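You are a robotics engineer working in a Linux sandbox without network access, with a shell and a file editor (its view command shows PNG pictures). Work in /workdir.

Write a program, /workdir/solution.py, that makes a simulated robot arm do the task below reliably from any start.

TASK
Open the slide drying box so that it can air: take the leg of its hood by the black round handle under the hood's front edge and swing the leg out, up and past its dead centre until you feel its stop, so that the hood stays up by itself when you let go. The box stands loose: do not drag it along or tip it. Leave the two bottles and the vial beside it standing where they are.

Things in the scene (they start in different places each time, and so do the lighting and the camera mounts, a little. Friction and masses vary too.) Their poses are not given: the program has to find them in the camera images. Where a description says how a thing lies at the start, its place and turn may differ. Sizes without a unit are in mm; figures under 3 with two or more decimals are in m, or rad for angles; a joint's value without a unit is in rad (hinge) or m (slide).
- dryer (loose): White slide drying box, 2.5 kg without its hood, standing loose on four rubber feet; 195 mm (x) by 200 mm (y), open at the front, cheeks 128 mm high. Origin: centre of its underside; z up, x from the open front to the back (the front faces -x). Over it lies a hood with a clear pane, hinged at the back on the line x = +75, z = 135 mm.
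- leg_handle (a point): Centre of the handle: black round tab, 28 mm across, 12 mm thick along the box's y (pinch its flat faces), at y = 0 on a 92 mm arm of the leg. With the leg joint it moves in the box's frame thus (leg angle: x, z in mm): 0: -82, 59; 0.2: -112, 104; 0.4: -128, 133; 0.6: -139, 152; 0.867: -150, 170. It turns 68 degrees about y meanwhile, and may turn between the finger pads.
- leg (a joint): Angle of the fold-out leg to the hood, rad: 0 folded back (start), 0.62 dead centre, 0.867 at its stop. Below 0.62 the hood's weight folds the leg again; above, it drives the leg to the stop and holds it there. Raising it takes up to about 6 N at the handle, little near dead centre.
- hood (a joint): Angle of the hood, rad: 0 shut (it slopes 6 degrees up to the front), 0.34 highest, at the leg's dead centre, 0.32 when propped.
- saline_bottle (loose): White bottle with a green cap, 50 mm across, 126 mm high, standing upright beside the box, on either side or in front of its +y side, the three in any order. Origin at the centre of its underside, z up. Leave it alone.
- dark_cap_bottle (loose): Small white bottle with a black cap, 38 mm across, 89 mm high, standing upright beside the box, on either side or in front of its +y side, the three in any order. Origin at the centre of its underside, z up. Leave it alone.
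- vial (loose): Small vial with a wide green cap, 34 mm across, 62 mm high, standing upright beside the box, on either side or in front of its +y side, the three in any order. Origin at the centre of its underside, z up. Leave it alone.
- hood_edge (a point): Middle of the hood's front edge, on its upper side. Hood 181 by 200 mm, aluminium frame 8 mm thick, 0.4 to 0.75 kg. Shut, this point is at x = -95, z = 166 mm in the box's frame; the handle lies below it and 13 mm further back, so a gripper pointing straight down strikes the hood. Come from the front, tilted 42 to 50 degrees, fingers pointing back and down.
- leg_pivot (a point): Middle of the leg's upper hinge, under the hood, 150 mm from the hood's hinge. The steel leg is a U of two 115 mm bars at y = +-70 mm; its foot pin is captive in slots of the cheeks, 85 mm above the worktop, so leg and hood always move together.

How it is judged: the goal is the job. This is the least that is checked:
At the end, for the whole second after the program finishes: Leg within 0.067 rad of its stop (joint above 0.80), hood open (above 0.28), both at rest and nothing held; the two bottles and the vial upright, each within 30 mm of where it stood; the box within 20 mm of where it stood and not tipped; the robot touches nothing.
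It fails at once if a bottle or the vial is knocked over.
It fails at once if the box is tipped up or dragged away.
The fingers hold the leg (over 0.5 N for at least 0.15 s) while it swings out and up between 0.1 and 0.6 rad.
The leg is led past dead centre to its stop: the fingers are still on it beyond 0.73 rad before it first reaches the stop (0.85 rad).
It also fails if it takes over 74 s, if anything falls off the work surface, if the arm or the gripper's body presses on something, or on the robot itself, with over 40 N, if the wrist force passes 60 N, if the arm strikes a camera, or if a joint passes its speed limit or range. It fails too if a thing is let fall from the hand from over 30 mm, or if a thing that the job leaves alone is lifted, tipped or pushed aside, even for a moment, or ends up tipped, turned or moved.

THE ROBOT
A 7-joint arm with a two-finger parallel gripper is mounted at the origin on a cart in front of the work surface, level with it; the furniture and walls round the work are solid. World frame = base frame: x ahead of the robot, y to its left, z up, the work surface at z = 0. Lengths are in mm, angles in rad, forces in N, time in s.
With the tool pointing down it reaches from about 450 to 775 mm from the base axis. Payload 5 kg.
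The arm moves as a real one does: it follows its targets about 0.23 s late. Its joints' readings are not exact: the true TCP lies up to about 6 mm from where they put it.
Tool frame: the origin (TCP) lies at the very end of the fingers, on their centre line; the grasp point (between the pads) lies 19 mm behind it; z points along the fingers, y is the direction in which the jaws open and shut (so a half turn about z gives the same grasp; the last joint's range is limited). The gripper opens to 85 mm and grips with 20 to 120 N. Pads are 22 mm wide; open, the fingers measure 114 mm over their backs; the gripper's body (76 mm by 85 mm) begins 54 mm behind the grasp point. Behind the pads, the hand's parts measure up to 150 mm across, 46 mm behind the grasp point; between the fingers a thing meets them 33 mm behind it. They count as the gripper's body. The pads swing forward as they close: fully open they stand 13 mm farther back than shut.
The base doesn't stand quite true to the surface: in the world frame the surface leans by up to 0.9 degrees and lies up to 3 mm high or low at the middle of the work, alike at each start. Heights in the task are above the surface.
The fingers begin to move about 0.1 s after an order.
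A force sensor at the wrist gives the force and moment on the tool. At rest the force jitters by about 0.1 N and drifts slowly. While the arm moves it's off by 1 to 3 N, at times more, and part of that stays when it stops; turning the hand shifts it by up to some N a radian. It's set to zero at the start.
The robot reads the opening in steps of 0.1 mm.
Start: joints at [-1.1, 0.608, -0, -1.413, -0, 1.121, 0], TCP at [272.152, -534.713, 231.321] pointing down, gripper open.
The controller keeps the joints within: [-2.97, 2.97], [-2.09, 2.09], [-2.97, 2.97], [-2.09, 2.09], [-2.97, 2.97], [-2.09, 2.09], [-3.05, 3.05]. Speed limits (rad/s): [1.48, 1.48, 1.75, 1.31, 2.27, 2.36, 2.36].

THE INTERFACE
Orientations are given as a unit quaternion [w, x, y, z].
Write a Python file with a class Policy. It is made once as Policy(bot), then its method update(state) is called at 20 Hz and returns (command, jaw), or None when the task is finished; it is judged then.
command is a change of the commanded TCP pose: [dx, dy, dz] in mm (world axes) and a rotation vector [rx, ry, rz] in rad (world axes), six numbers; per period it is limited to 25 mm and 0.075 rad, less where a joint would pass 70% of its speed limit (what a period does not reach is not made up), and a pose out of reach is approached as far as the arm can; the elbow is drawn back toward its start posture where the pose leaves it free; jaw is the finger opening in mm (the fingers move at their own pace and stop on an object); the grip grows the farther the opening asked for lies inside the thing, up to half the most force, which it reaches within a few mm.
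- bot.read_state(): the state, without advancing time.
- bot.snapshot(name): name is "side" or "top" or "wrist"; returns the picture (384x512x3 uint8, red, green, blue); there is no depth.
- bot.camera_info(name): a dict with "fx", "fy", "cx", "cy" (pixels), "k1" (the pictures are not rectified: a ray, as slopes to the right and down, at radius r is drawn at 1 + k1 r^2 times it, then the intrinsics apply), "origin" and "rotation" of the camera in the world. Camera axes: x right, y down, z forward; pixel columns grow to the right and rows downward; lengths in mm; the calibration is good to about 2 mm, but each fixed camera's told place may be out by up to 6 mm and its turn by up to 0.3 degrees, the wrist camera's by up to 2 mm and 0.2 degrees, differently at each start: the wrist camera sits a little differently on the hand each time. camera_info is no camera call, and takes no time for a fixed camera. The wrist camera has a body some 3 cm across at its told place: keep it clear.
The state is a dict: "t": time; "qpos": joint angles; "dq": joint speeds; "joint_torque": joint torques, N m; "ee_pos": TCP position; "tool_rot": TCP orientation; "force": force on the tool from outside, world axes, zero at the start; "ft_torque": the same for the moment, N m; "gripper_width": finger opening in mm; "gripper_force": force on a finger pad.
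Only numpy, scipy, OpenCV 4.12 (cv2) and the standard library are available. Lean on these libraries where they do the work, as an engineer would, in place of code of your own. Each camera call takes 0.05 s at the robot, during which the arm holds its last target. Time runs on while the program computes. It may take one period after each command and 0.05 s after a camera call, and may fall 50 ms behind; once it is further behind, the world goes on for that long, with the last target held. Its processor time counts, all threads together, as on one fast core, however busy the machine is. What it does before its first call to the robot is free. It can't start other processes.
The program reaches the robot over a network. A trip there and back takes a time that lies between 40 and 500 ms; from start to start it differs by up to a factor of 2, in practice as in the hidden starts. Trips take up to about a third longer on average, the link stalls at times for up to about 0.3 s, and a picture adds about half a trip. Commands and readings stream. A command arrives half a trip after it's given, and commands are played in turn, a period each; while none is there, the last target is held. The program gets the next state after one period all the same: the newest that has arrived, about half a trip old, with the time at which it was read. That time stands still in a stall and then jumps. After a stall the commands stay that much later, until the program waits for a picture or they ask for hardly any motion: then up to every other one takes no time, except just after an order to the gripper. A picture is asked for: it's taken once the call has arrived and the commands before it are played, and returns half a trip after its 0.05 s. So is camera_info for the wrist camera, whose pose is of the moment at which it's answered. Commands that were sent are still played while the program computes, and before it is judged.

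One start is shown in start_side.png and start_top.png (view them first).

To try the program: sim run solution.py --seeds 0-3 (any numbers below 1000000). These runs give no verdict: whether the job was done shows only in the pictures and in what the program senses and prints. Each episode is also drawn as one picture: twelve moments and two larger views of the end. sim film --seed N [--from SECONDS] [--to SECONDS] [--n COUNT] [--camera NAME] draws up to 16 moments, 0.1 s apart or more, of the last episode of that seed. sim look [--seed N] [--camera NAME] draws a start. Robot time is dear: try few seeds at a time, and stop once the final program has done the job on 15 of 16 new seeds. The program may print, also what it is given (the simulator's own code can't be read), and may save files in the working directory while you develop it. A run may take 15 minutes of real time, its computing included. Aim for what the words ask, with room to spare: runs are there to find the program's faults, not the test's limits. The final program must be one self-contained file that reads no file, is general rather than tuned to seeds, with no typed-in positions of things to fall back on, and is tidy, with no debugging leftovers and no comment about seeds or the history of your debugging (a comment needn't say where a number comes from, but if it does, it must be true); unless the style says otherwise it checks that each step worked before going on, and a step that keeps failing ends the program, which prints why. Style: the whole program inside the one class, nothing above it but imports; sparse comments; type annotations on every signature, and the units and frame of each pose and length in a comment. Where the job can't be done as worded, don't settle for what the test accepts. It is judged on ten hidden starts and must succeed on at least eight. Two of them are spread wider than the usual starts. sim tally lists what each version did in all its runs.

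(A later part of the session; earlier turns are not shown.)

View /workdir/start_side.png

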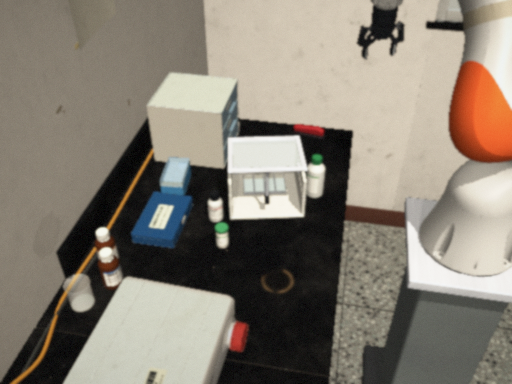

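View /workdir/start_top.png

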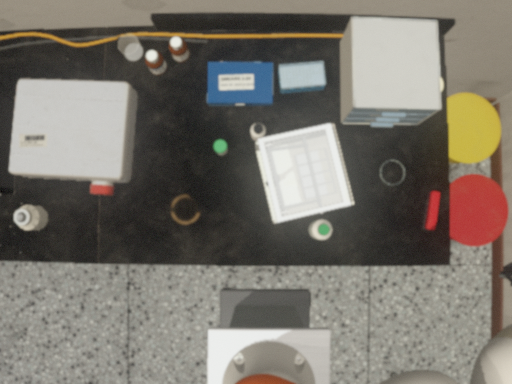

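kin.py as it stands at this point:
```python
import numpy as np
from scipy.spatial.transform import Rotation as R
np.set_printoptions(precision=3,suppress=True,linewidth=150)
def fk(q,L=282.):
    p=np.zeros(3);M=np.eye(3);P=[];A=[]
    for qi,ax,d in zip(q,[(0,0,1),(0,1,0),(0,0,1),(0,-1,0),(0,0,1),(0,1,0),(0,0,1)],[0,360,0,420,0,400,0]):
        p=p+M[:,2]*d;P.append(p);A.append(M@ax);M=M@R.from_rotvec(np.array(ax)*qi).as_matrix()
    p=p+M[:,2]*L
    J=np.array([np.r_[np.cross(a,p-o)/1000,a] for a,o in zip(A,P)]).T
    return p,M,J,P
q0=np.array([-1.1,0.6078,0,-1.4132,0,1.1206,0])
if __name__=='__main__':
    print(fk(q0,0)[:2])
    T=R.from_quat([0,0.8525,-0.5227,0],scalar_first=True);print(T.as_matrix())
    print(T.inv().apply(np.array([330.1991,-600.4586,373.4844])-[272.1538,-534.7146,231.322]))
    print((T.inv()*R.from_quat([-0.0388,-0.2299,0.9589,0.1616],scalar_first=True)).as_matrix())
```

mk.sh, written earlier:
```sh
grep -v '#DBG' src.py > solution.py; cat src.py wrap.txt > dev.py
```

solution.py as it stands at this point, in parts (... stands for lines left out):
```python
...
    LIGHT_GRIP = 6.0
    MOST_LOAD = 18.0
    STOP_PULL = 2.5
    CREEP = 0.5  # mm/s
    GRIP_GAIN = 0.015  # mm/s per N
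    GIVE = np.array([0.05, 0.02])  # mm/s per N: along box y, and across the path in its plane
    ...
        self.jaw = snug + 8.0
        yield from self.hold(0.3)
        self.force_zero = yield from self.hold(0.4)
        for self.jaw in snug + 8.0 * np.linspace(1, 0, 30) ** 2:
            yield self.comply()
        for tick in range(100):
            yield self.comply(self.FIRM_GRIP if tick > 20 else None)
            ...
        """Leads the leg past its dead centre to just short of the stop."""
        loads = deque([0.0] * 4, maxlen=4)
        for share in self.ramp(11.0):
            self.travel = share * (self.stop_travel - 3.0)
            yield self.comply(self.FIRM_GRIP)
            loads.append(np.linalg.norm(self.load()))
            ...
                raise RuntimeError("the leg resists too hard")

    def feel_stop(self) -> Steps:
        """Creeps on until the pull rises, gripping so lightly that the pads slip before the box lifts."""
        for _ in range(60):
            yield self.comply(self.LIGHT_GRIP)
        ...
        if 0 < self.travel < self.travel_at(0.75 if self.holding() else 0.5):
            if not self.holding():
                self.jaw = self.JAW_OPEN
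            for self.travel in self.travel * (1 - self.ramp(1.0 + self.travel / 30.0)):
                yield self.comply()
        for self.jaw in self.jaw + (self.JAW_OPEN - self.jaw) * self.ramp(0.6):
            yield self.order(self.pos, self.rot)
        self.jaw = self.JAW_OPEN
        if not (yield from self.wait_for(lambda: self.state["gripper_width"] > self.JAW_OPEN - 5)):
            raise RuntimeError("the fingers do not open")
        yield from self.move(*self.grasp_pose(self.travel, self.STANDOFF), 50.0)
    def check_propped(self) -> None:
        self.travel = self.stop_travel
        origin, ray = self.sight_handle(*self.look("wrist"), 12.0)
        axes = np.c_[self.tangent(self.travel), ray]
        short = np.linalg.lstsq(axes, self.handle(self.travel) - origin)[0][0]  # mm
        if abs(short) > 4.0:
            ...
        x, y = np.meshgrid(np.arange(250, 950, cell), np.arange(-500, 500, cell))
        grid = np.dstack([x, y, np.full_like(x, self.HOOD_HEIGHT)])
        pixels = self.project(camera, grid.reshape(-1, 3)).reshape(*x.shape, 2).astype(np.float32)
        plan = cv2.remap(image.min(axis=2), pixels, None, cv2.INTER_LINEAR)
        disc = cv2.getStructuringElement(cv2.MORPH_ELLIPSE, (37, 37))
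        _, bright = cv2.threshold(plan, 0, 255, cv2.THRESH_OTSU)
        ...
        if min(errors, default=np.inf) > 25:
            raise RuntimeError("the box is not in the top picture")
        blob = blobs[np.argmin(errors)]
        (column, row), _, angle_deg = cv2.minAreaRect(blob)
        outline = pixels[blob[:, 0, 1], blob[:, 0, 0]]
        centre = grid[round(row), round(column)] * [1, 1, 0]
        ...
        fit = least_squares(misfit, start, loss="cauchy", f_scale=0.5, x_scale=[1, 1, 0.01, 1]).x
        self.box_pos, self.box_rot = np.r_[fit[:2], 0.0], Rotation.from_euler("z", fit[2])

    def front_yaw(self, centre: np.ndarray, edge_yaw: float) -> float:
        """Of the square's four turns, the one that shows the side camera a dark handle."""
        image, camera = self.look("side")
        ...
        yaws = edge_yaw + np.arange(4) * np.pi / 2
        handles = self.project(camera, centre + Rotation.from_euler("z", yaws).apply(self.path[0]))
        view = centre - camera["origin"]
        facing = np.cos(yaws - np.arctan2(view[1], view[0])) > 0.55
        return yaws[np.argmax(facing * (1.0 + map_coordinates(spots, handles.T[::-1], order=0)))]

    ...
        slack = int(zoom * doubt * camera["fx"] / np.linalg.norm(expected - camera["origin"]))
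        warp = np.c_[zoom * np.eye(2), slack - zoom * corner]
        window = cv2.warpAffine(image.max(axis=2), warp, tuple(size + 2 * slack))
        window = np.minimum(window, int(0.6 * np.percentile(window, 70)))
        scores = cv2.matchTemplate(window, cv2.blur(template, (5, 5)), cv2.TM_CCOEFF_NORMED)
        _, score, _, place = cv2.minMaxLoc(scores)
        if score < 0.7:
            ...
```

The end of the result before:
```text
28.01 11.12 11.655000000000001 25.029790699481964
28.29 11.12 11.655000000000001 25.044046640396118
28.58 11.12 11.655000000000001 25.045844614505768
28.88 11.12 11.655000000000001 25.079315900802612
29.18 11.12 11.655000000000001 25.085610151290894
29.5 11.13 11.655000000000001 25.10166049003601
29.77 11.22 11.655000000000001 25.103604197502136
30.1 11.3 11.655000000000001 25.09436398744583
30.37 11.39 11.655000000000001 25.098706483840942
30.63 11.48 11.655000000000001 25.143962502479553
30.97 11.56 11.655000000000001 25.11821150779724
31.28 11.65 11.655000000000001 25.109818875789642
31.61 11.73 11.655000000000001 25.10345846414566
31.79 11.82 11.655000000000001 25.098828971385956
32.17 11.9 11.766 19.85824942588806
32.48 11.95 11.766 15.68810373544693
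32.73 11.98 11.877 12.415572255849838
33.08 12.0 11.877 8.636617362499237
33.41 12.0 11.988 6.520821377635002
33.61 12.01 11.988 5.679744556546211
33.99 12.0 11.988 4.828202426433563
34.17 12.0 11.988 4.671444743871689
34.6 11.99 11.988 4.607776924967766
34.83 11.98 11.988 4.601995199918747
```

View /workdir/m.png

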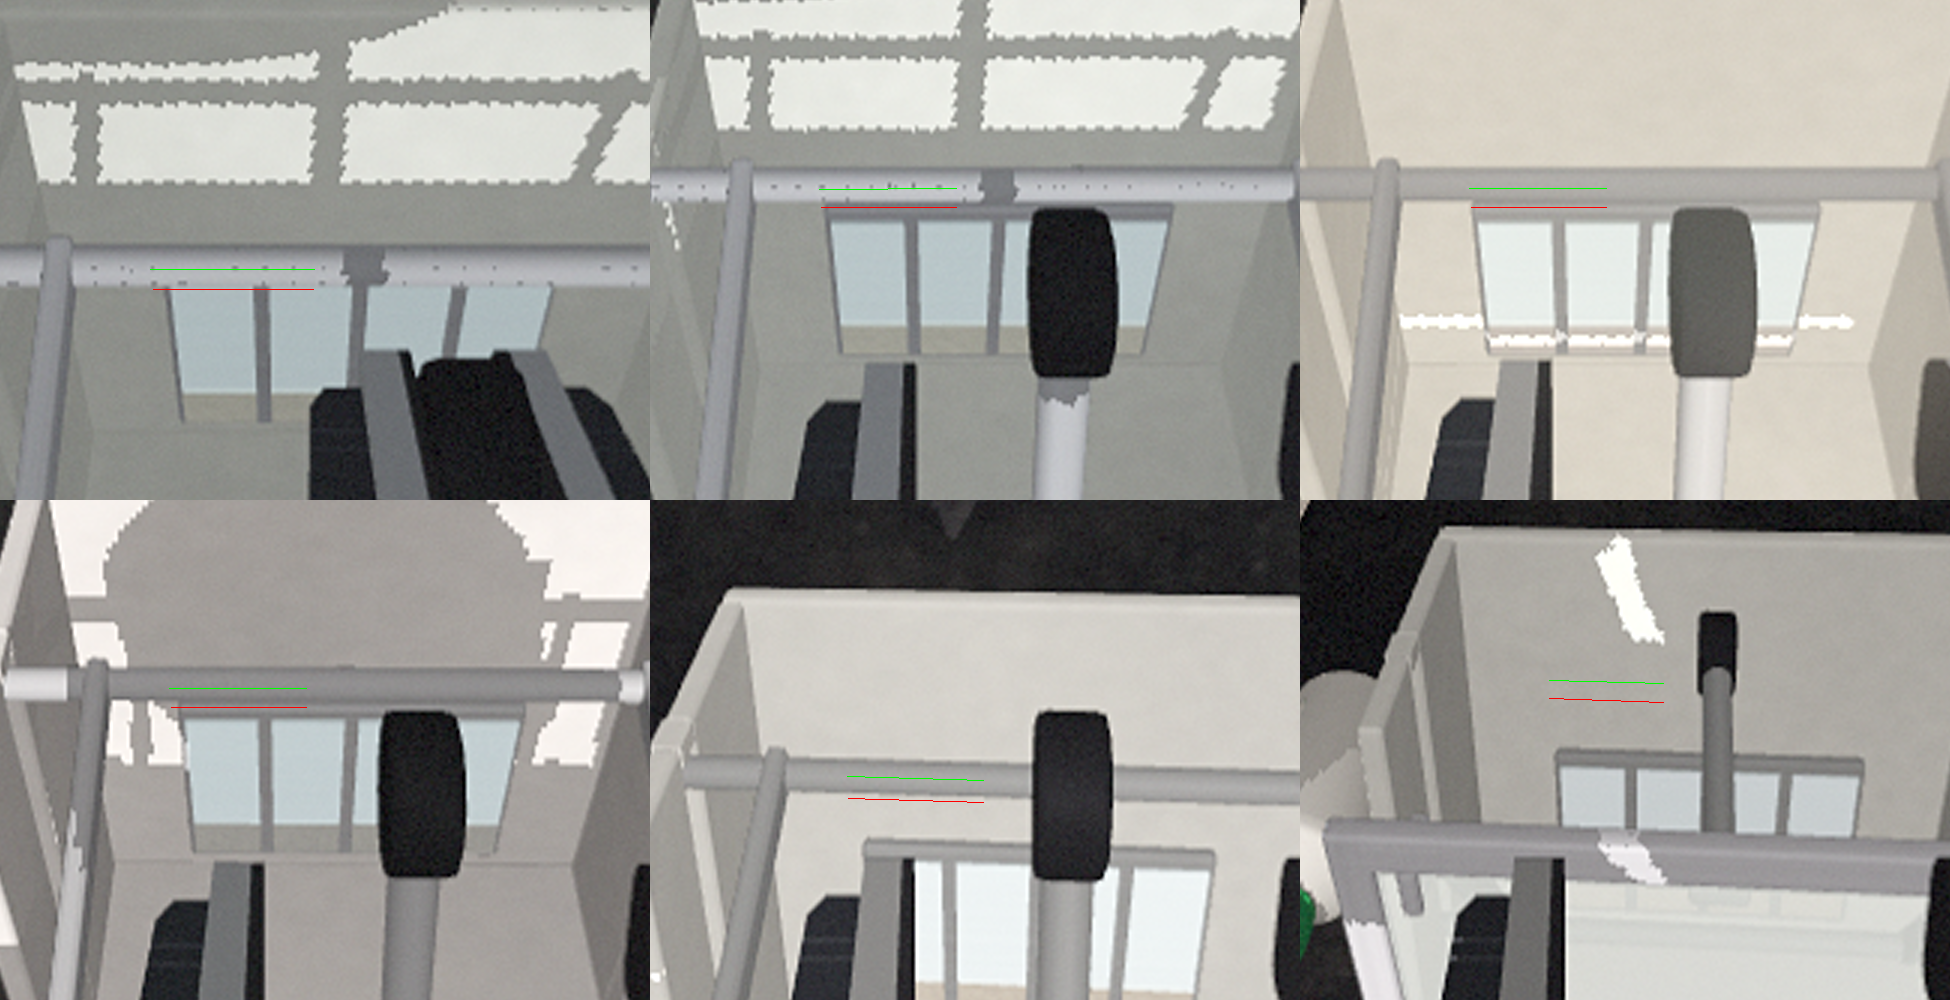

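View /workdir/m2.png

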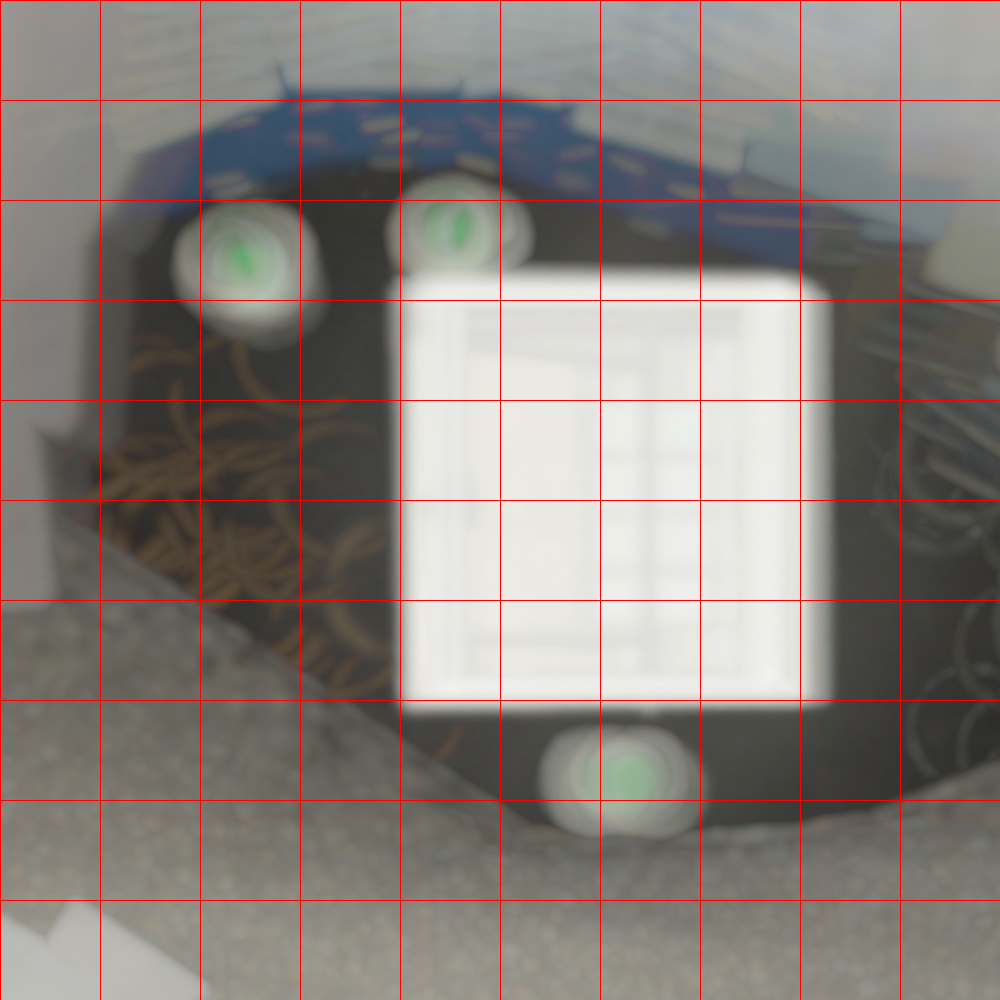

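```bash
cd /workdir; python3 - <<'E'
s=open('src.py').read()
def rep(a,b):
    global s
    assert s.count(a)==1,a
    s=s.replace(a,b)
a=s.index("        axes = np.c_[self.tangent");b=s.index("    # Touch")
s=s[:a]+'''        miss = np.linalg.norm(np.cross(self.handle(self.travel) - origin, ray))  # mm
        if miss > 4.0:
            raise RuntimeError(f"the released handle is seen {miss:.1f} mm off its place at the stop")
        print(f"The hood stays up: stop felt, released handle seen {miss:.1f} mm off its expected place.")

'''+s[b:]
rep('''"""Creeps on until the pull rises, gripping so lightly that the pads slip before the box lifts."""''','''"""Eases the grip, so that pad friction adds little, and creeps on until the pull rises."""''')
rep('''        for self.jaw in snug + 8.0 * np.linspace(1, 0, 30) ** 2:
''','''        for gap in 8.0 * np.linspace(1, 0, 30) ** 2:
            self.jaw = snug + gap
''')
rep('''            for self.travel in self.travel * (1 - self.ramp(1.0 + self.travel / 30.0)):
''','''            for travel in self.travel * (1 - self.ramp(1.0 + self.travel / 30.0)):
                self.travel = travel
''')
rep('''        for self.jaw in self.jaw + (self.JAW_OPEN - self.jaw) * self.ramp(0.6):
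            yield self.order(self.pos, self.rot)
        self.jaw = self.JAW_OPEN
''','''        for gap in (self.JAW_OPEN - self.jaw) * (1 - self.ramp(0.6)):
            self.jaw = self.JAW_OPEN - gap
            yield self.order(self.pos, self.rot)
''')
rep('''        window = np.minimum(window, int(0.6 * np.percentile(window, 70)))
''','''        dark, light = np.percentile(window, [2, 70])
        window = np.minimum(window, int(dark + 0.55 * (light - dark)))
''')
rep('''np.cos(yaws - np.arctan2(view[1], view[0])) > 0.55''','''np.cos(yaws - np.arctan2(view[1], view[0])) - 0.55''')
a=s.index("        plan = cv2.remap");b=s.index("        (column, row), _")
s=s[:a]+"        blob = self.box_blob(cv2.remap(image.min(axis=2), pixels, None, cv2.INTER_LINEAR), cell)\n"+s[b:]
rep('''    def front_yaw(''','''    def box_blob(self, plan: np.ndarray, cell: float) -> np.ndarray:
        """Contour of the box in a plan view with `cell` mm per pixel, rid of the bottles beside it."""
        disc = cv2.getStructuringElement(cv2.MORPH_ELLIPSE, (37, 37))
        otsu, _ = cv2.threshold(plan, 0, 255, cv2.THRESH_OTSU)
        for level in np.linspace(otsu, plan.max(), 6)[:-1]:
            bright = cv2.morphologyEx((plan > level).astype(np.uint8), cv2.MORPH_OPEN, disc)
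            blobs, _ = cv2.findContours(bright, cv2.RETR_LIST, cv2.CHAIN_APPROX_NONE)
            errors = [np.abs(cell * np.array(cv2.minAreaRect(blob)[1]) - self.BOX_WIDTH).max() for blob in blobs]
            if min(errors, default=np.inf) < 23:
                return blobs[np.argmin(errors)]
        raise RuntimeError("the box is not in the top picture")

    def front_yaw(''')
rep("CREEP = 0.5","CREEP = 0.4")
rep("(self.stop_travel - 3.0)","(self.stop_travel - 2.5)")
open('src.py','w').write(s)
E
sh mk.sh
cat > synth.py <<'E'
import cv2,pickle,glob
from kin import *
from solution import Policy as P
rng=np.random.default_rng(0);bad=[];E=[]
for f in glob.glob('d/run_*.pkl'):
    log,pics,bp,bq=pickle.load(open(f,'rb'))
    class Bot:
        im={p[0]:p[1] for p in pics[:2]}
        def read_state(s):return log[0]
        def snapshot(s,n):return s.im[n]
        def camera_info(s,n):return {p[0]:p[2] for p in pics[:2]}[n]
    p=P(Bot());p.locate_box();cam=pics[0][2];im=pics[0][1];b0,r0=p.box_pos,p.box_rot
    sq=np.array([[-115,-175,150],[115,-175,150],[115,125,150],[-115,185,150.]])
    src=P.project(cam,b0+r0.apply(sq)).astype('f4');m=cv2.fillConvexPoly(np.zeros(im.shape[:2],'u1'),src.astype('i4'),1)
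    bg=im.copy();bg[m>0]=35;fg=im*m[...,None]
    for k in range(60):
        b=np.array([rng.choice([450,470,590,610]),rng.choice([-170,-140,-50,110,140]),0]);y=rng.uniform(-120,-48);r=R.from_euler('z',y,degrees=True)
        H=cv2.getPerspectiveTransform(src,P.project(cam,b+r.apply(sq)).astype('f4'))
        Bot.im['top']=np.maximum(bg,cv2.warpPerspective(fg,H,(512,384)))
        try:p.locate_box();e=(np.linalg.norm(p.box_pos-b),abs((p.box_rot.as_euler('xyz',degrees=True)[2]-y+45)%90-45))
        except RuntimeError:e=(999,0)
        if e[0]>14 or e[1]>1.2:print(f,b,round(y),np.round(e,1));bad.append(Bot.im['top'][...,::-1])
        E.append(e)
print(len(E),np.percentile(E,[50,90,98],axis=0))
if bad:cv2.imwrite('m2.png',np.hstack(bad[:4]))
E
python3 synth.py
sim run dev.py --seeds 12 | tee o.txt
cat dev.py - > dev2.py <<'E'
    def choose_stance(self): return (49.,20.,12.)
E
sim run dev2.py --seeds 3 | tee -a o.txt
cat dev.py - > dev3.py <<'E'
    missed=False
    def pinch(self):
        if not self.missed:
            self.missed=True
            self.box_pos+=self.rot.apply([0,0,-42]);yield from self.move(*self.grasp_pose(0),40)
            try: yield from super().pinch()
            finally: self.box_pos-=self.rot.apply([0,0,-42])
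        else: yield from super().pinch()
E
sim run dev3.py --seeds 40 | tee -a o.txt;python3 plot.py $(grep -o 'run_[0-9]*' o.txt | cut -c5-)
```

View /workdir/m.png

```text
d/run_40372.pkl [590 -50   0] -53 [14.  0.]
d/run_40372.pkl [ 450 -170    0] -60 [16.4  0.4]
d/run_40372.pkl [ 610 -170    0] -52 [999   0]
d/run_40372.pkl [ 450 -170    0] -68 [17.4  0.5]
d/run_40372.pkl [ 610 -170    0] -58 [999   0]
d/run_40372.pkl [ 470 -170    0] -50 [16.1  0.5]
d/run_40372.pkl [590 -50   0] -53 [14.   0.1]
d/run_40352.pkl [ 610 -170    0] -61 [999   0]
d/run_40352.pkl [ 590 -170    0] -72 [999   0]
d/run_40352.pkl [ 610 -170    0] -68 [999   0]
d/run_38002.pkl [ 610 -170    0] -60 [8.9 1.6]
d/run_38002.pkl [ 610 -170    0] -92 [8.5 1.5]
d/run_39864.pkl [ 610 -140    0] -86 [999   0]
d/run_39864.pkl [ 610 -170    0] -75 [999   0]
d/run_38968.pkl [ 610 -170    0] -106 [6.5 1.7]
d/run_38968.pkl [ 450 -170    0] -64 [16.7  0.3]
300 [[  2.895   0.17 ]
 [  9.097   0.554]
 [999.      0.952]]
seed 12: ran (48.46 s, 0.05 s of it while the program computed)
  peaks (forces smoothed over 0.04 s; joint_speed as a share of its limit): {'wrist_N': 7.61, 'joint_speed': 0.44}
  printed:
    score 0.9404417872428894 [-3.33  3.33]
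    score 0.9682101011276245 [1.33 4.  ]
    miss 0.4935561843999102
    pad 139.35179106100566 0.4000000000000039
    stop at 2.0400000000021237 1.163461339855211
    score 0.9264318346977234 [ 1.33 -2.33]
    The hood stays up: stop felt, released handle seen 1.3 mm off its expected place.
    d/run_38460.pkl (np.float64(46.0), np.float64(-20.0), np.float64(0.0)) [540.21  92.92   2.99] [  0.     0.   -98.36]
seed 12 drawn, picture: /workdir/pics/film_8_12.png
1 run
seed 3: ran (50.0 s)
  peaks (forces smoothed over 0.04 s; joint_speed as a share of its limit): {'wrist_N': 8.22, 'joint_speed': 0.33}
  printed:
    score 0.9586344361305237 [ 3.33 -3.  ]
    score 0.9570993185043335 [-1.67  3.67]
    miss 0.5516605533617172
    pad 153.98240530975352 0.7000000000000046
    stop at 3.3200000000027785 1.41482128705829
    score 0.9620646834373474 [ 1. -1.]
    The hood stays up: stop felt, released handle seen 0.7 mm off its expected place.
    d/run_40495.pkl (49.0, 20.0, 12.0) [527.36 -72.23   2.65] [  0.     0.   -71.75]
seed 3 drawn, picture: /workdir/pics/film_9_3.png
1 run
seed 40: ran (70.98 s, 0.07 s of it while the program computed)
  peaks (forces smoothed over 0.04 s; joint_speed as a share of its limit): {'wrist_N': 8.26, 'joint_speed': 0.36}
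  printed:
    score 0.9666699171066284 [ 2.33 -6.67]
    score 0.929688572883606 [-0.33  4.33]
    miss 0.2663038247469816
    pad 135.0396657126178 -0.7999999999999972
    Trying again: the fingers did not close on the handle
    score 0.8893095254898071 [-1.  0.]
    score 0.9252312779426575 [0.33 0.33]
    miss 0.15222191397805573
    pad 133.86700878413384 -0.7999999999999972
    stop at 1.7600000000019804 1.7468166133291558
    score 0.9124244451522827 [-1.67 -2.  ]
    The hood stays up: stop felt, released handle seen 1.3 mm off its expected place.
    d/run_37453.pkl (np.float64(46.0), np.float64(-20.0), np.float64(0.0)) [506.22 -38.02   3.33] [   0.      0.   -109.66]
seed 40 drawn, picture: /workdir/pics/film_10_40.png
1 run
```

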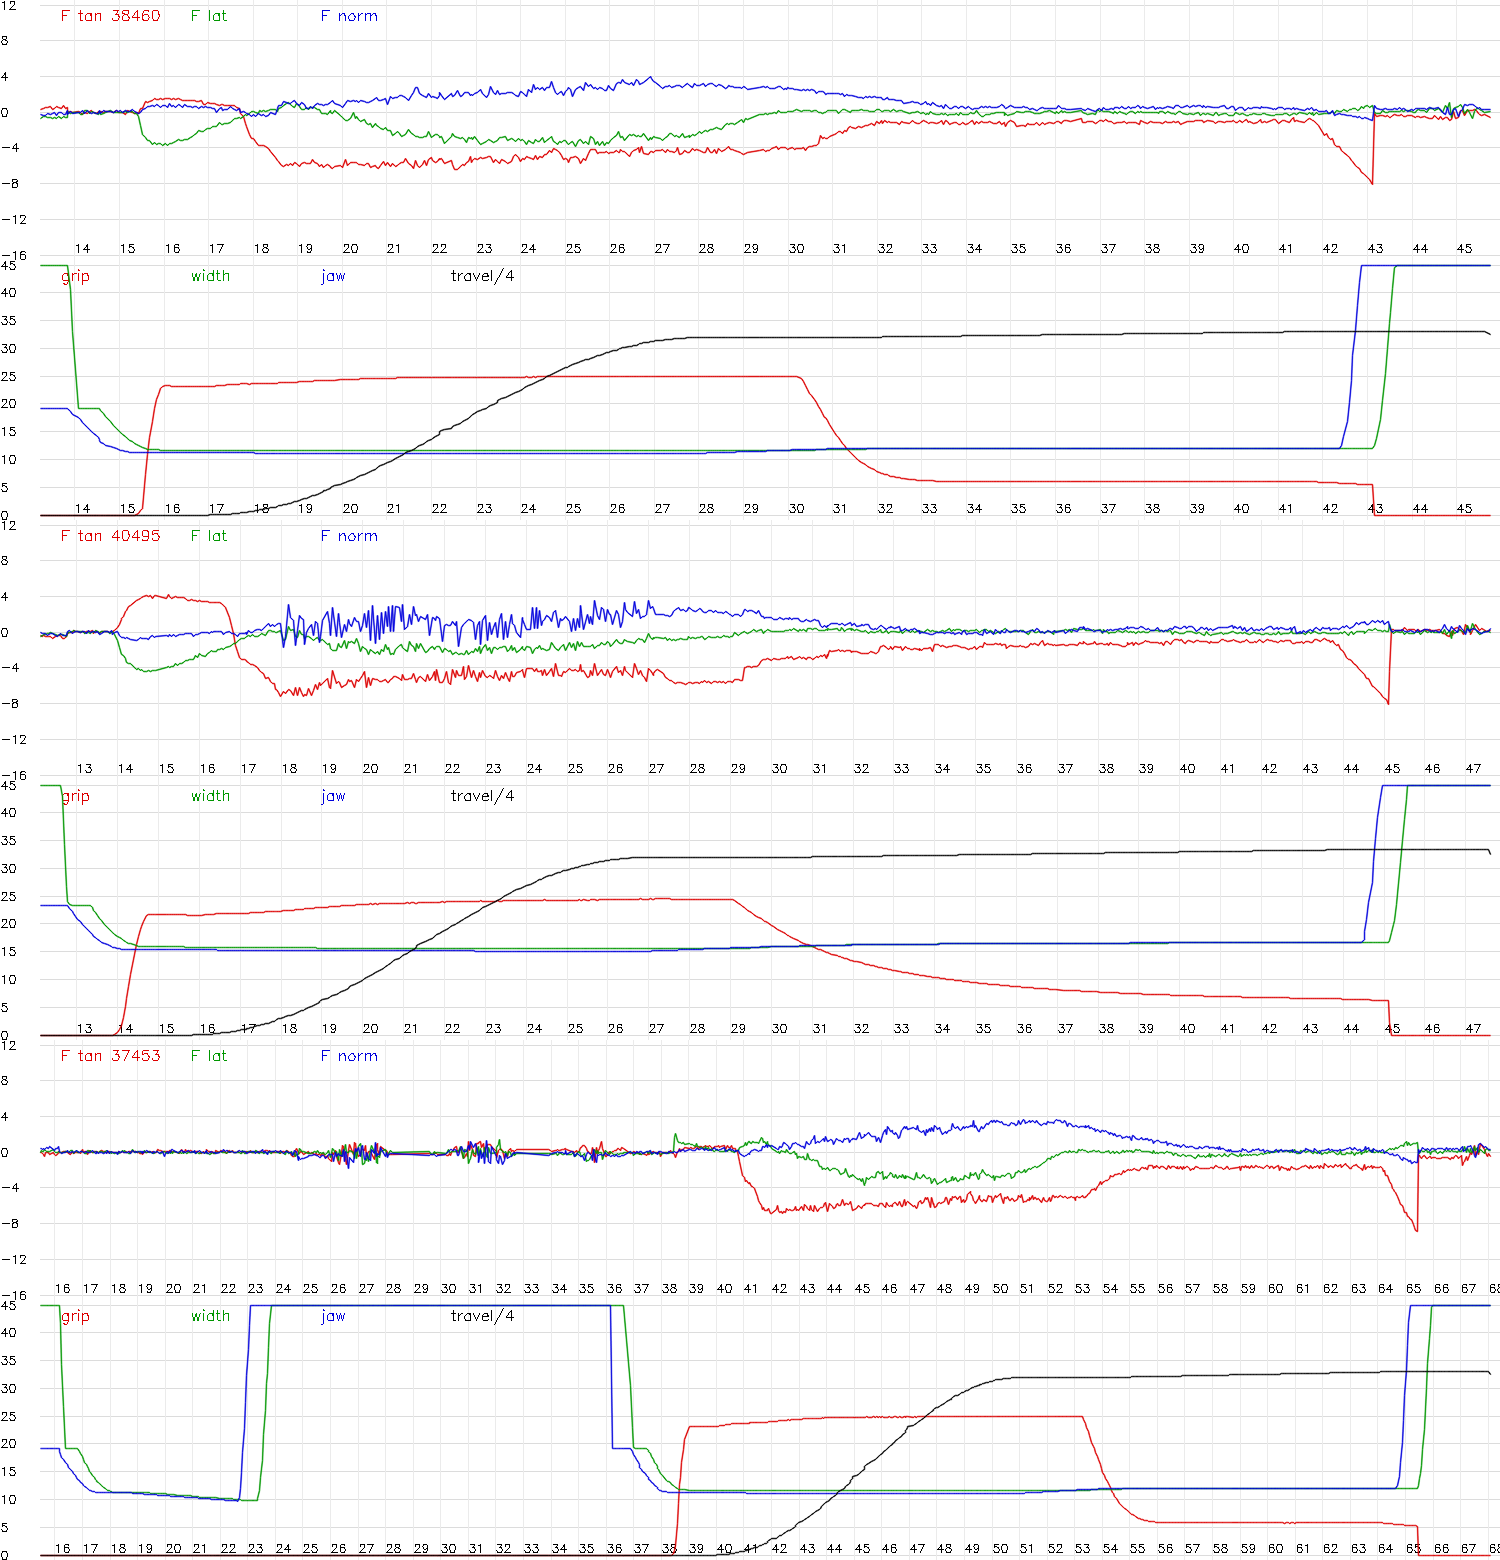

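View /workdir/m2.png

```bash
cd /workdir; cat solution.py
```

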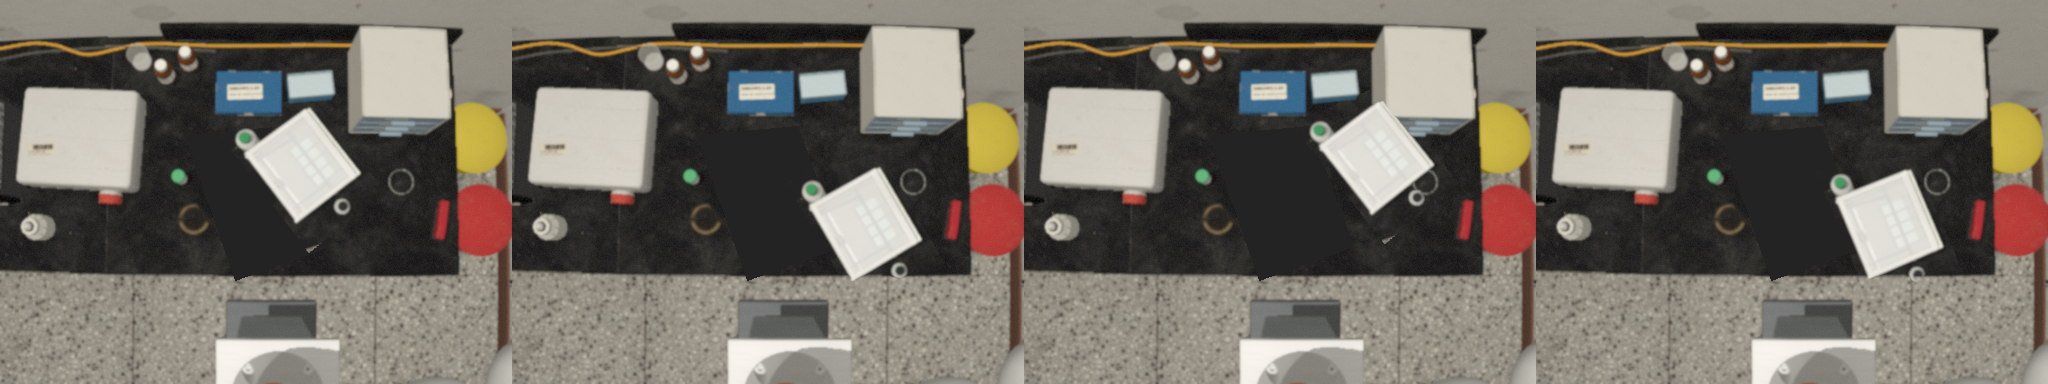

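```text
from collections import deque
from itertools import product
from typing import Any, Callable, Generator, Optional

import cv2
import numpy as np
from scipy.ndimage import map_coordinates
from scipy.optimize import least_squares
from scipy.spatial import ConvexHull
from scipy.spatial.transform import Rotation


class Policy:
    """Props the drying box's hood open by leading its leg to the stop.

    Units: mm, rad, N, s, unless a name or comment says otherwise.
    Frames: world (robot base), box (centre of its underside, x front to back,
    z up) and tool (TCP, z along the fingers, y across the jaws).
    "travel" is the distance along the handle's path from the folded position.
    """

    Order = tuple[np.ndarray, float]
    Steps = Generator[Order, None, Any]

    PERIOD = 0.05
    LAST_RETRY = 32.0
    LAST_RELEASE = 65.0

    SHOULDER = np.array([0.0, 0.0, 360.0])  # mm, world
    WRIST = np.array([0.0, 0.0, -299.4])  # mm, tool
    GRASP = np.array([0.0, 0.0, -19.0])  # mm, tool
    REACH = (420.0, 790.0)  # mm, shoulder to wrist, inside the elbow's range
    JAW_OPEN = 50.0  # mm
    PAD_TIP = -4.0  # mm, tool z at JAW_OPEN
    STANDOFF = 50.0  # mm, grasp point to handle along tool z

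    FIRM_GRIP = 25.0
    LIGHT_GRIP = 6.0
    MOST_LOAD = 18.0
    STOP_PULL = 2.5
    CREEP = 0.4  # mm/s
    GRIP_GAIN = 0.015  # mm/s per N
    GIVE = np.array([0.05, 0.02])  # mm/s per N: along box y, and across the path in its plane

    # mm, box frame
    HANDLE_THICKNESS = 12.0
    BOX_PROFILE = ((-97.5, 5), (97.5, 5), (97.5, 128), (85, 147), (-95, 166))  # x, z
    BOX_WIDTH = 200.0
    HOOD_HEIGHT = 150.0
    SURVEY = np.array([-170.0, 0.0, 260.0])

    def __init__(self, bot: Any) -> None:
        self.path, self.travels, self.leg_angles = self.linkage()
        self.stop_travel = self.travel_at(0.867)
        self.bot = bot
        self.state = bot.read_state()
        self.pos, self.rot = self.measured_pose()  # commanded TCP pose, mm, world
        self.jaw = self.JAW_OPEN
        self.force_zero = np.zeros(3)  # N, world
        self.box_pos, self.box_rot = np.zeros(3), Rotation.identity()  # mm, world
        self.stance = (0.0, 0.0, 0.0)
        self.travel = 0.0
        self.steps = self.run()

    def update(self, state: dict) -> Optional[Order]:
        self.state = state
        try:
            return next(self.steps, None)
        except RuntimeError as reason:
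            print(f"Stopped: {reason}")
            return None

    # The job

    def run(self) -> Steps:
        self.locate_box()
        self.stance = self.choose_stance()
        yield from self.arc_to(*self.survey_pose())
        for tries_left in (2, 1, 0):
            try:
                yield from self.approach()
                yield from self.pinch()
                yield from self.swing_out()
                yield from self.feel_stop()
                break
            except RuntimeError as reason:
                yield from self.let_go()
                if not tries_left or self.travel > 0 or self.state["t"] > self.LAST_RETRY:
                    raise
                print(f"Trying again: {reason}")
        yield from self.let_go()
        self.check_propped()

    def approach(self) -> Steps:
        """Sights the handle from above and from close by, then puts the pads round it."""
        yield from self.move(*self.survey_pose(), 90.0)
        high_origin, high_ray = self.sight_handle(*self.look("wrist"), 20.0)
        depth = (self.handle(0.0)[2] - high_origin[2]) / high_ray[2]
        self.box_pos += high_origin + depth * high_ray - self.handle(0.0)
        self.stance = self.choose_stance()

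        yield from self.move(*self.grasp_pose(0.0, self.STANDOFF), 90.0)
        image, camera = self.look("wrist")
        origin, ray = self.sight_handle(image, camera, 12.0)
        depth, high_depth = np.linalg.lstsq(np.c_[ray, -high_ray], high_origin - origin)[0]
        if np.linalg.norm(origin + depth * ray - high_origin - high_depth * high_ray) > 5.0:
            raise RuntimeError("the two views of the handle disagree")
        self.box_pos += origin + depth * ray + self.camera_shift(image, camera) - self.handle(0.0)
        yield from self.move(*self.grasp_pose(0.0), 40.0)

    def pinch(self) -> Steps:
        snug = self.HANDLE_THICKNESS - 0.8 + 20 * abs(np.sin(np.radians(self.stance[2])))  # mm
        self.jaw = snug + 8.0
        yield from self.hold(0.3)
        self.force_zero = yield from self.hold(0.4)
        for gap in 8.0 * np.linspace(1, 0, 30) ** 2:
            self.jaw = snug + gap
            yield self.comply()
        for tick in range(100):
            yield self.comply(self.FIRM_GRIP if tick > 20 else None)
            if tick > 30 and self.holding() and self.state["gripper_force"] > 0.7 * self.FIRM_GRIP:
                return
        raise RuntimeError("the fingers did not close on the handle")

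    def swing_out(self) -> Steps:
        """Leads the leg past its dead centre to just short of the stop."""
        loads = deque([0.0] * 4, maxlen=4)
        for share in self.ramp(11.0):
            self.travel = share * (self.stop_travel - 2.5)
            yield self.comply(self.FIRM_GRIP)
            loads.append(np.linalg.norm(self.load()))
            if not self.holding():
                raise RuntimeError("the handle slipped out of the fingers")
            if min(loads) > self.MOST_LOAD:
                raise RuntimeError("the leg resists too hard")

    def feel_stop(self) -> Steps:
        """Eases the grip, so that pad friction adds little, and creeps on until the pull rises."""
        for _ in range(60):
            yield self.comply(self.LIGHT_GRIP)
        pulls = []
        while self.travel < self.stop_travel + 7.0 and self.state["t"] < self.LAST_RELEASE:
            self.travel += self.CREEP * self.PERIOD
            yield self.comply(self.LIGHT_GRIP)
            pulls.append(-self.load() @ self.tangent(self.travel))
            if min(pulls[-3:]) > np.median(pulls) + self.STOP_PULL:
                return
        raise RuntimeError("the leg's stop was not felt")

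    def let_go(self) -> Steps:
        """Opens and backs off, first lowering a leg that would fall."""
        if self.jaw == self.JAW_OPEN:
            return
        if 0 < self.travel < self.travel_at(0.75 if self.holding() else 0.5):
            if not self.holding():
                self.jaw = self.JAW_OPEN
            for travel in self.travel * (1 - self.ramp(1.0 + self.travel / 30.0)):
                self.travel = travel
                yield self.comply()
        for gap in (self.JAW_OPEN - self.jaw) * (1 - self.ramp(0.6)):
            self.jaw = self.JAW_OPEN - gap
            yield self.order(self.pos, self.rot)
        if not (yield from self.wait_for(lambda: self.state["gripper_width"] > self.JAW_OPEN - 5)):
            raise RuntimeError("the fingers do not open")
        yield from self.move(*self.grasp_pose(self.travel, self.STANDOFF), 50.0)

    def check_propped(self) -> None:
        self.travel = self.stop_travel
        origin, ray = self.sight_handle(*self.look("wrist"), 12.0)
        miss = np.linalg.norm(np.cross(self.handle(self.travel) - origin, ray))  # mm
        if miss > 4.0:
            raise RuntimeError(f"the released handle is seen {miss:.1f} mm off its place at the stop")
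        print(f"The hood stays up: stop felt, released handle seen {miss:.1f} mm off its expected place.")

    # Touch

    def load(self) -> np.ndarray:
        """Force of the leg on the hand, N, world."""
        return self.state["force"] - self.force_zero

    def holding(self) -> bool:
        return self.state["gripper_force"] > 2.0 and 9.0 < self.state["gripper_width"] < 20.0

    def comply(self, grip: Optional[float] = None) -> Order:
        """Follows the handle's path, shifting it to relieve forces across it, and trims the grip (N)."""
        sideways = self.box_rot.apply([0, 1, 0])
        across = np.array([sideways, np.cross(sideways, self.tangent(self.travel))])
        self.box_pos += self.PERIOD * (self.GIVE * (across @ self.load())) @ across
        if grip is not None:
            self.jaw += self.PERIOD * self.GRIP_GAIN * (self.state["gripper_force"] - grip)
        return self.order(*self.grasp_pose(self.travel))

    # Geometry

    @staticmethod
    def linkage() -> tuple[np.ndarray, np.ndarray, np.ndarray]:
        """Handle path (mm, box), travel (mm) and leg angle, to beyond the stop."""
        turn = np.linspace(0.0, 1.45, 300)
        pivot_z = 85 + 115 * np.cos(0.963 - turn)
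        slope = np.arcsin((pivot_z - 135) / 150)
        x = 75 - 150 * np.cos(slope) - 92 * np.sin(turn + 0.085)
        z = pivot_z - 92 * np.cos(turn + 0.085)
        travels = np.r_[0.0, np.cumsum(np.hypot(np.diff(x), np.diff(z)))]
        return np.c_[x, np.zeros_like(x), z], travels, turn - slope + slope[0]

    def travel_at(self, leg_angle: float) -> float:
        return float(np.interp(leg_angle, self.leg_angles, self.travels))

    def handle(self, travel: float) -> np.ndarray:
        """Centre of the handle, mm, world."""
        return self.box_pos + self.box_rot.apply([np.interp(travel, self.travels, c) for c in self.path.T])

    def tangent(self, travel: float) -> np.ndarray:
        chord = self.handle(travel + 1.0) - self.handle(travel - 1.0)
        return chord / np.linalg.norm(chord)

    def hand_rotation(self, tilt_deg: float, skew_deg: float) -> Rotation:
        """Tool in the world: fingers pointing back and down, camera underneath."""
        return self.box_rot * Rotation.from_euler("YX", [180 - tilt_deg, skew_deg], degrees=True)

    def grasp_pose(self, travel: float, back: float = 0.0) -> tuple[np.ndarray, Rotation]:
        """TCP pose (mm, world) with the grasp point `back` mm short of the handle."""
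        tilt, tilt_change, skew = self.stance
        rot = self.hand_rotation(tilt + tilt_change * min(travel / self.travel_at(0.7), 1.0), skew)
        return self.handle(travel) - rot.apply(self.GRASP + [0, 0, back]), rot

    def survey_pose(self) -> tuple[np.ndarray, Rotation]:
        """TCP pose (mm, world) that looks down on the box's front."""
        return self.box_pos + self.box_rot.apply(self.SURVEY), self.hand_rotation(15.0, self.stance[2])

    def choose_stance(self) -> tuple[float, float, float]:
        """Tilt, its change over the swing, and skew (degrees) that keep the wrist in reach."""
        options = np.array(list(product((46, 43, 49), range(-30, 31, 10), range(-12, 13))), float)
        tilt, tilt_change, skew = options.T
        waypoints = [(travel, 0.0) for travel in np.linspace(0, self.stop_travel + 8, 10)]
        waypoints += [(0.0, self.STANDOFF), (self.stop_travel, self.STANDOFF)]
        excess = np.zeros(len(options))  # mm
        for travel, back in waypoints:
            tilts = tilt + tilt_change * min(travel / self.travel_at(0.7), 1.0)
            rots = self.box_rot * Rotation.from_euler("YX", np.c_[180 - tilts, skew], degrees=True)
            wrists = self.handle(travel) + rots.apply(self.WRIST - self.GRASP - [0, 0, back])
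            reach = np.linalg.norm(wrists - self.SHOULDER, axis=1)
            excess = np.maximum(excess, abs(reach - np.clip(reach, *self.REACH)))
        best = np.argmin(100 * excess + 20 * abs(skew) + abs(tilt_change + 20) + abs(tilt - 46))
        return tuple(options[best])

    # Vision

    def look(self, name: str) -> tuple[np.ndarray, dict]:
        return self.bot.snapshot(name), self.bot.camera_info(name)

    @staticmethod
    def project(camera: dict, points: np.ndarray) -> np.ndarray:
        """Pixels (column, row) of points in mm, world."""
        local = Rotation.from_quat(camera["rotation"], scalar_first=True).inv().apply(points - camera["origin"])
        slopes = local[..., :2] / local[..., 2:]
        slopes *= 1 + camera["k1"] * np.sum(slopes**2, axis=-1, keepdims=True)
        return slopes * [camera["fx"], camera["fy"]] + [camera["cx"], camera["cy"]]

    @staticmethod
    def ray(camera: dict, pixel: np.ndarray) -> np.ndarray:
        """Unit direction of a pixel, world."""
        matrix = np.array([[camera["fx"], 0, camera["cx"]], [0, camera["fy"], camera["cy"]], [0, 0, 1]])
        slopes = cv2.undistortPoints(pixel.reshape(1, 1, 2), matrix, np.array([camera["k1"], 0, 0, 0]))
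        ray = Rotation.from_quat(camera["rotation"], scalar_first=True).apply([*slopes.ravel(), 1.0])
        return ray / np.linalg.norm(ray)

    def locate_box(self) -> None:
        """Fits the box's pose to the bright square of its size seen from above."""
        image, camera = self.look("top")
        cell = 2.0  # mm per cell of a world grid over the workspace, at the hood's height
        x, y = np.meshgrid(np.arange(250, 950, cell), np.arange(-500, 500, cell))
        grid = np.dstack([x, y, np.full_like(x, self.HOOD_HEIGHT)])
        pixels = self.project(camera, grid.reshape(-1, 3)).reshape(*x.shape, 2).astype(np.float32)
        blob = self.box_blob(cv2.remap(image.min(axis=2), pixels, None, cv2.INTER_LINEAR), cell)
        (column, row), _, angle_deg = cv2.minAreaRect(blob)
        outline = pixels[blob[:, 0, 1], blob[:, 0, 0]]
        centre = grid[round(row), round(column)] * [1, 1, 0]
        corners = np.array([(x, side * self.BOX_WIDTH / 2, z) for x, z in self.BOX_PROFILE for side in (-1, 1)])

        def misfit(guess: np.ndarray) -> np.ndarray:
            box_x, box_y, yaw, blur = guess
            placed = Rotation.from_euler("z", yaw).apply(corners) + [box_x, box_y, 0]
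            sides = ConvexHull(self.project(camera, placed)).equations
            return np.max(outline @ sides[:, :2].T + sides[:, 2], axis=1) - blur

        start = [*centre[:2], self.front_yaw(centre, np.radians(angle_deg)), 0.0]
        fit = least_squares(misfit, start, loss="cauchy", f_scale=0.5, x_scale=[1, 1, 0.01, 1]).x
        self.box_pos, self.box_rot = np.r_[fit[:2], 0.0], Rotation.from_euler("z", fit[2])

    def box_blob(self, plan: np.ndarray, cell: float) -> np.ndarray:
        """Contour of the box in a plan view with `cell` mm per pixel, rid of the bottles beside it."""
        disc = cv2.getStructuringElement(cv2.MORPH_ELLIPSE, (37, 37))
        otsu, _ = cv2.threshold(plan, 0, 255, cv2.THRESH_OTSU)
        for level in np.linspace(otsu, plan.max(), 6)[:-1]:
            bright = cv2.morphologyEx((plan > level).astype(np.uint8), cv2.MORPH_OPEN, disc)
            blobs, _ = cv2.findContours(bright, cv2.RETR_LIST, cv2.CHAIN_APPROX_NONE)
            errors = [np.abs(cell * np.array(cv2.minAreaRect(blob)[1]) - self.BOX_WIDTH).max() for blob in blobs]
            if min(errors, default=np.inf) < 23:
                return blobs[np.argmin(errors)]
        raise RuntimeError("the box is not in the top picture")

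    def front_yaw(self, centre: np.ndarray, edge_yaw: float) -> float:
        """Of the square's four turns, the one that shows the side camera a dark handle."""
        image, camera = self.look("side")
        spots = cv2.morphologyEx(image.max(axis=2), cv2.MORPH_BLACKHAT, np.ones((13, 13), np.uint8))
        spots = cv2.dilate(cv2.blur(spots, (3, 5)), np.ones((13, 13), np.uint8))
        yaws = edge_yaw + np.arange(4) * np.pi / 2
        handles = self.project(camera, centre + Rotation.from_euler("z", yaws).apply(self.path[0]))
        view = centre - camera["origin"]
        facing = np.cos(yaws - np.arctan2(view[1], view[0])) - 0.55
        return yaws[np.argmax(facing * (1.0 + map_coordinates(spots, handles.T[::-1], order=0)))]

    def sight_handle(self, image: np.ndarray, camera: dict, doubt: float) -> tuple[np.ndarray, np.ndarray]:
        """Line of sight (origin in mm, direction; world) to the handle, sought within `doubt` mm."""
        expected = self.handle(self.travel)
        rim = np.linspace(0, 2 * np.pi, 48)
        rings = ((12.5, -6.0), (14.0, -4.5), (14.0, 4.5), (12.5, 6.0))  # radius, box y; mm
        solid = np.vstack([np.c_[r * np.cos(rim), np.full_like(rim, y), r * np.sin(rim)] for r, y in rings])
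        shape = self.project(camera, expected + self.box_rot.apply(solid))
        centre = self.project(camera, expected)

        # The template omits the end of the handle that its arm may hide.
        zoom, border = 3, 4
        corner = shape.min(axis=0) - border
        size = ((np.ptp(shape, axis=0) * [1, 0.65] + [2 * border, border]) * zoom).astype(int)
        template = np.full(size[::-1], 255, np.uint8)
        cv2.fillConvexPoly(template, cv2.convexHull(np.rint((shape - corner) * zoom).astype(np.int32)), 0)
        slack = int(zoom * doubt * camera["fx"] / np.linalg.norm(expected - camera["origin"]))
        warp = np.c_[zoom * np.eye(2), slack - zoom * corner]
        window = cv2.warpAffine(image.max(axis=2), warp, tuple(size + 2 * slack))
        dark, light = np.percentile(window, [2, 70])
        window = np.minimum(window, int(dark + 0.55 * (light - dark)))
        scores = cv2.matchTemplate(window, cv2.blur(template, (5, 5)), cv2.TM_CCOEFF_NORMED)
        _, score, _, place = cv2.minMaxLoc(scores)
        if score < 0.7:
            raise RuntimeError("the handle is not seen where it should be")
        return camera["origin"], self.ray(camera, centre + (np.array(place) - slack) / zoom)

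    def camera_shift(self, image: np.ndarray, camera: dict) -> np.ndarray:
        """Error of the wrist camera's place along the jaw axis (mm, world), from the pad seen edge-on."""
        offsets = np.arange(-4.0, 4.01, 0.1)  # mm, tool y
        x, y = np.meshgrid(np.linspace(-8, 6, 15), offsets - self.state["gripper_width"] / 2)
        points = self.pos + self.rot.apply(np.c_[x.ravel(), y.ravel(), np.full(x.size, self.PAD_TIP)])
        grey = map_coordinates(image.mean(axis=2), self.project(camera, points).T[::-1], order=1)
        profile = grey.reshape(x.shape).mean(axis=1)
        rise = profile[8:] - profile[:-8]
        if rise.max() < 20:
            raise RuntimeError("the finger pad is not seen in the wrist picture")
        return self.rot.apply([0, -offsets[4 + np.argmax(rise)], 0])

    # Motion

    def measured_pose(self) -> tuple[np.ndarray, Rotation]:
        return np.array(self.state["ee_pos"]), Rotation.from_quat(self.state["tool_rot"], scalar_first=True)

    def order(self, pos: np.ndarray, rot: Rotation) -> Order:
        """One period's command to a TCP pose (mm, world)."""
        command = np.r_[pos - self.pos, (rot * self.rot.inv()).as_rotvec()]
        self.pos, self.rot = pos, rot
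        return command, self.jaw

    def ramp(self, seconds: float) -> np.ndarray:
        return (1 - np.cos(np.linspace(0, np.pi, round(seconds / self.PERIOD) + 2)[1:])) / 2

    def hold(self, seconds: float) -> Steps:
        """Stands still; returns the mean force reading meanwhile (N, world)."""
        forces = []
        for _ in range(round(seconds / self.PERIOD)):
            yield self.order(self.pos, self.rot)
            forces.append(self.state["force"])
        return np.mean(forces, axis=0)

    def wait_for(self, condition: Callable[[], bool]) -> Steps:
        """Stands still until the condition holds; returns whether it did in time."""
        for _ in range(50):
            if condition():
                return True
            yield self.order(self.pos, self.rot)
        return False

    def within_reach(self, pos: np.ndarray, rot: Rotation) -> np.ndarray:
        """The nearest TCP position (mm, world) that the elbow allows."""
        arm = pos + rot.apply(self.WRIST) - self.SHOULDER
        reach = np.linalg.norm(arm)
        return pos + arm * (np.clip(reach, self.REACH[0] - 5, self.REACH[1] + 5) / reach - 1)

    def move(self, pos: np.ndarray, rot: Rotation, speed: float) -> Steps:
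        """Free move to a TCP pose (mm, world) at a mean speed in mm/s."""
        pos = self.within_reach(pos, rot)
        for _ in range(2):
            start_pos, start_rot = self.pos, self.rot
            turn = (rot * start_rot.inv()).as_rotvec()
            for share in self.ramp(max(np.linalg.norm(pos - start_pos) / speed, np.linalg.norm(turn) / 0.4)):
                next_rot = Rotation.from_rotvec(share * turn) * start_rot
                yield self.order(self.within_reach(start_pos + share * (pos - start_pos), next_rot), next_rot)
            if (yield from self.wait_for(lambda: np.linalg.norm(self.state["ee_pos"] - pos) < 0.3)):
                return
            self.pos, self.rot = self.measured_pose()
        raise RuntimeError("the arm does not reach its target")

    def arc_to(self, pos: np.ndarray, rot: Rotation) -> Steps:
        """Swings round the base, high over the worktop, to a TCP pose (mm, world)."""
        start_pos, start_rot = self.pos, self.rot
        sweep = np.arctan2(pos[1], pos[0]) - np.arctan2(start_pos[1], start_pos[0])
        unswept = Rotation.from_euler("z", -sweep)
        shift, turn = unswept.apply(pos) - start_pos, (unswept * rot * start_rot.inv()).as_rotvec()
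        for share in self.ramp(3.5):
            swept = Rotation.from_euler("z", share * sweep)
            next_pos = swept.apply(start_pos + share * shift) + [0, 0, 60 * np.sin(np.pi * share)]
            next_rot = swept * Rotation.from_rotvec(share * turn) * start_rot
            yield self.order(self.within_reach(next_pos, next_rot), next_rot)
```

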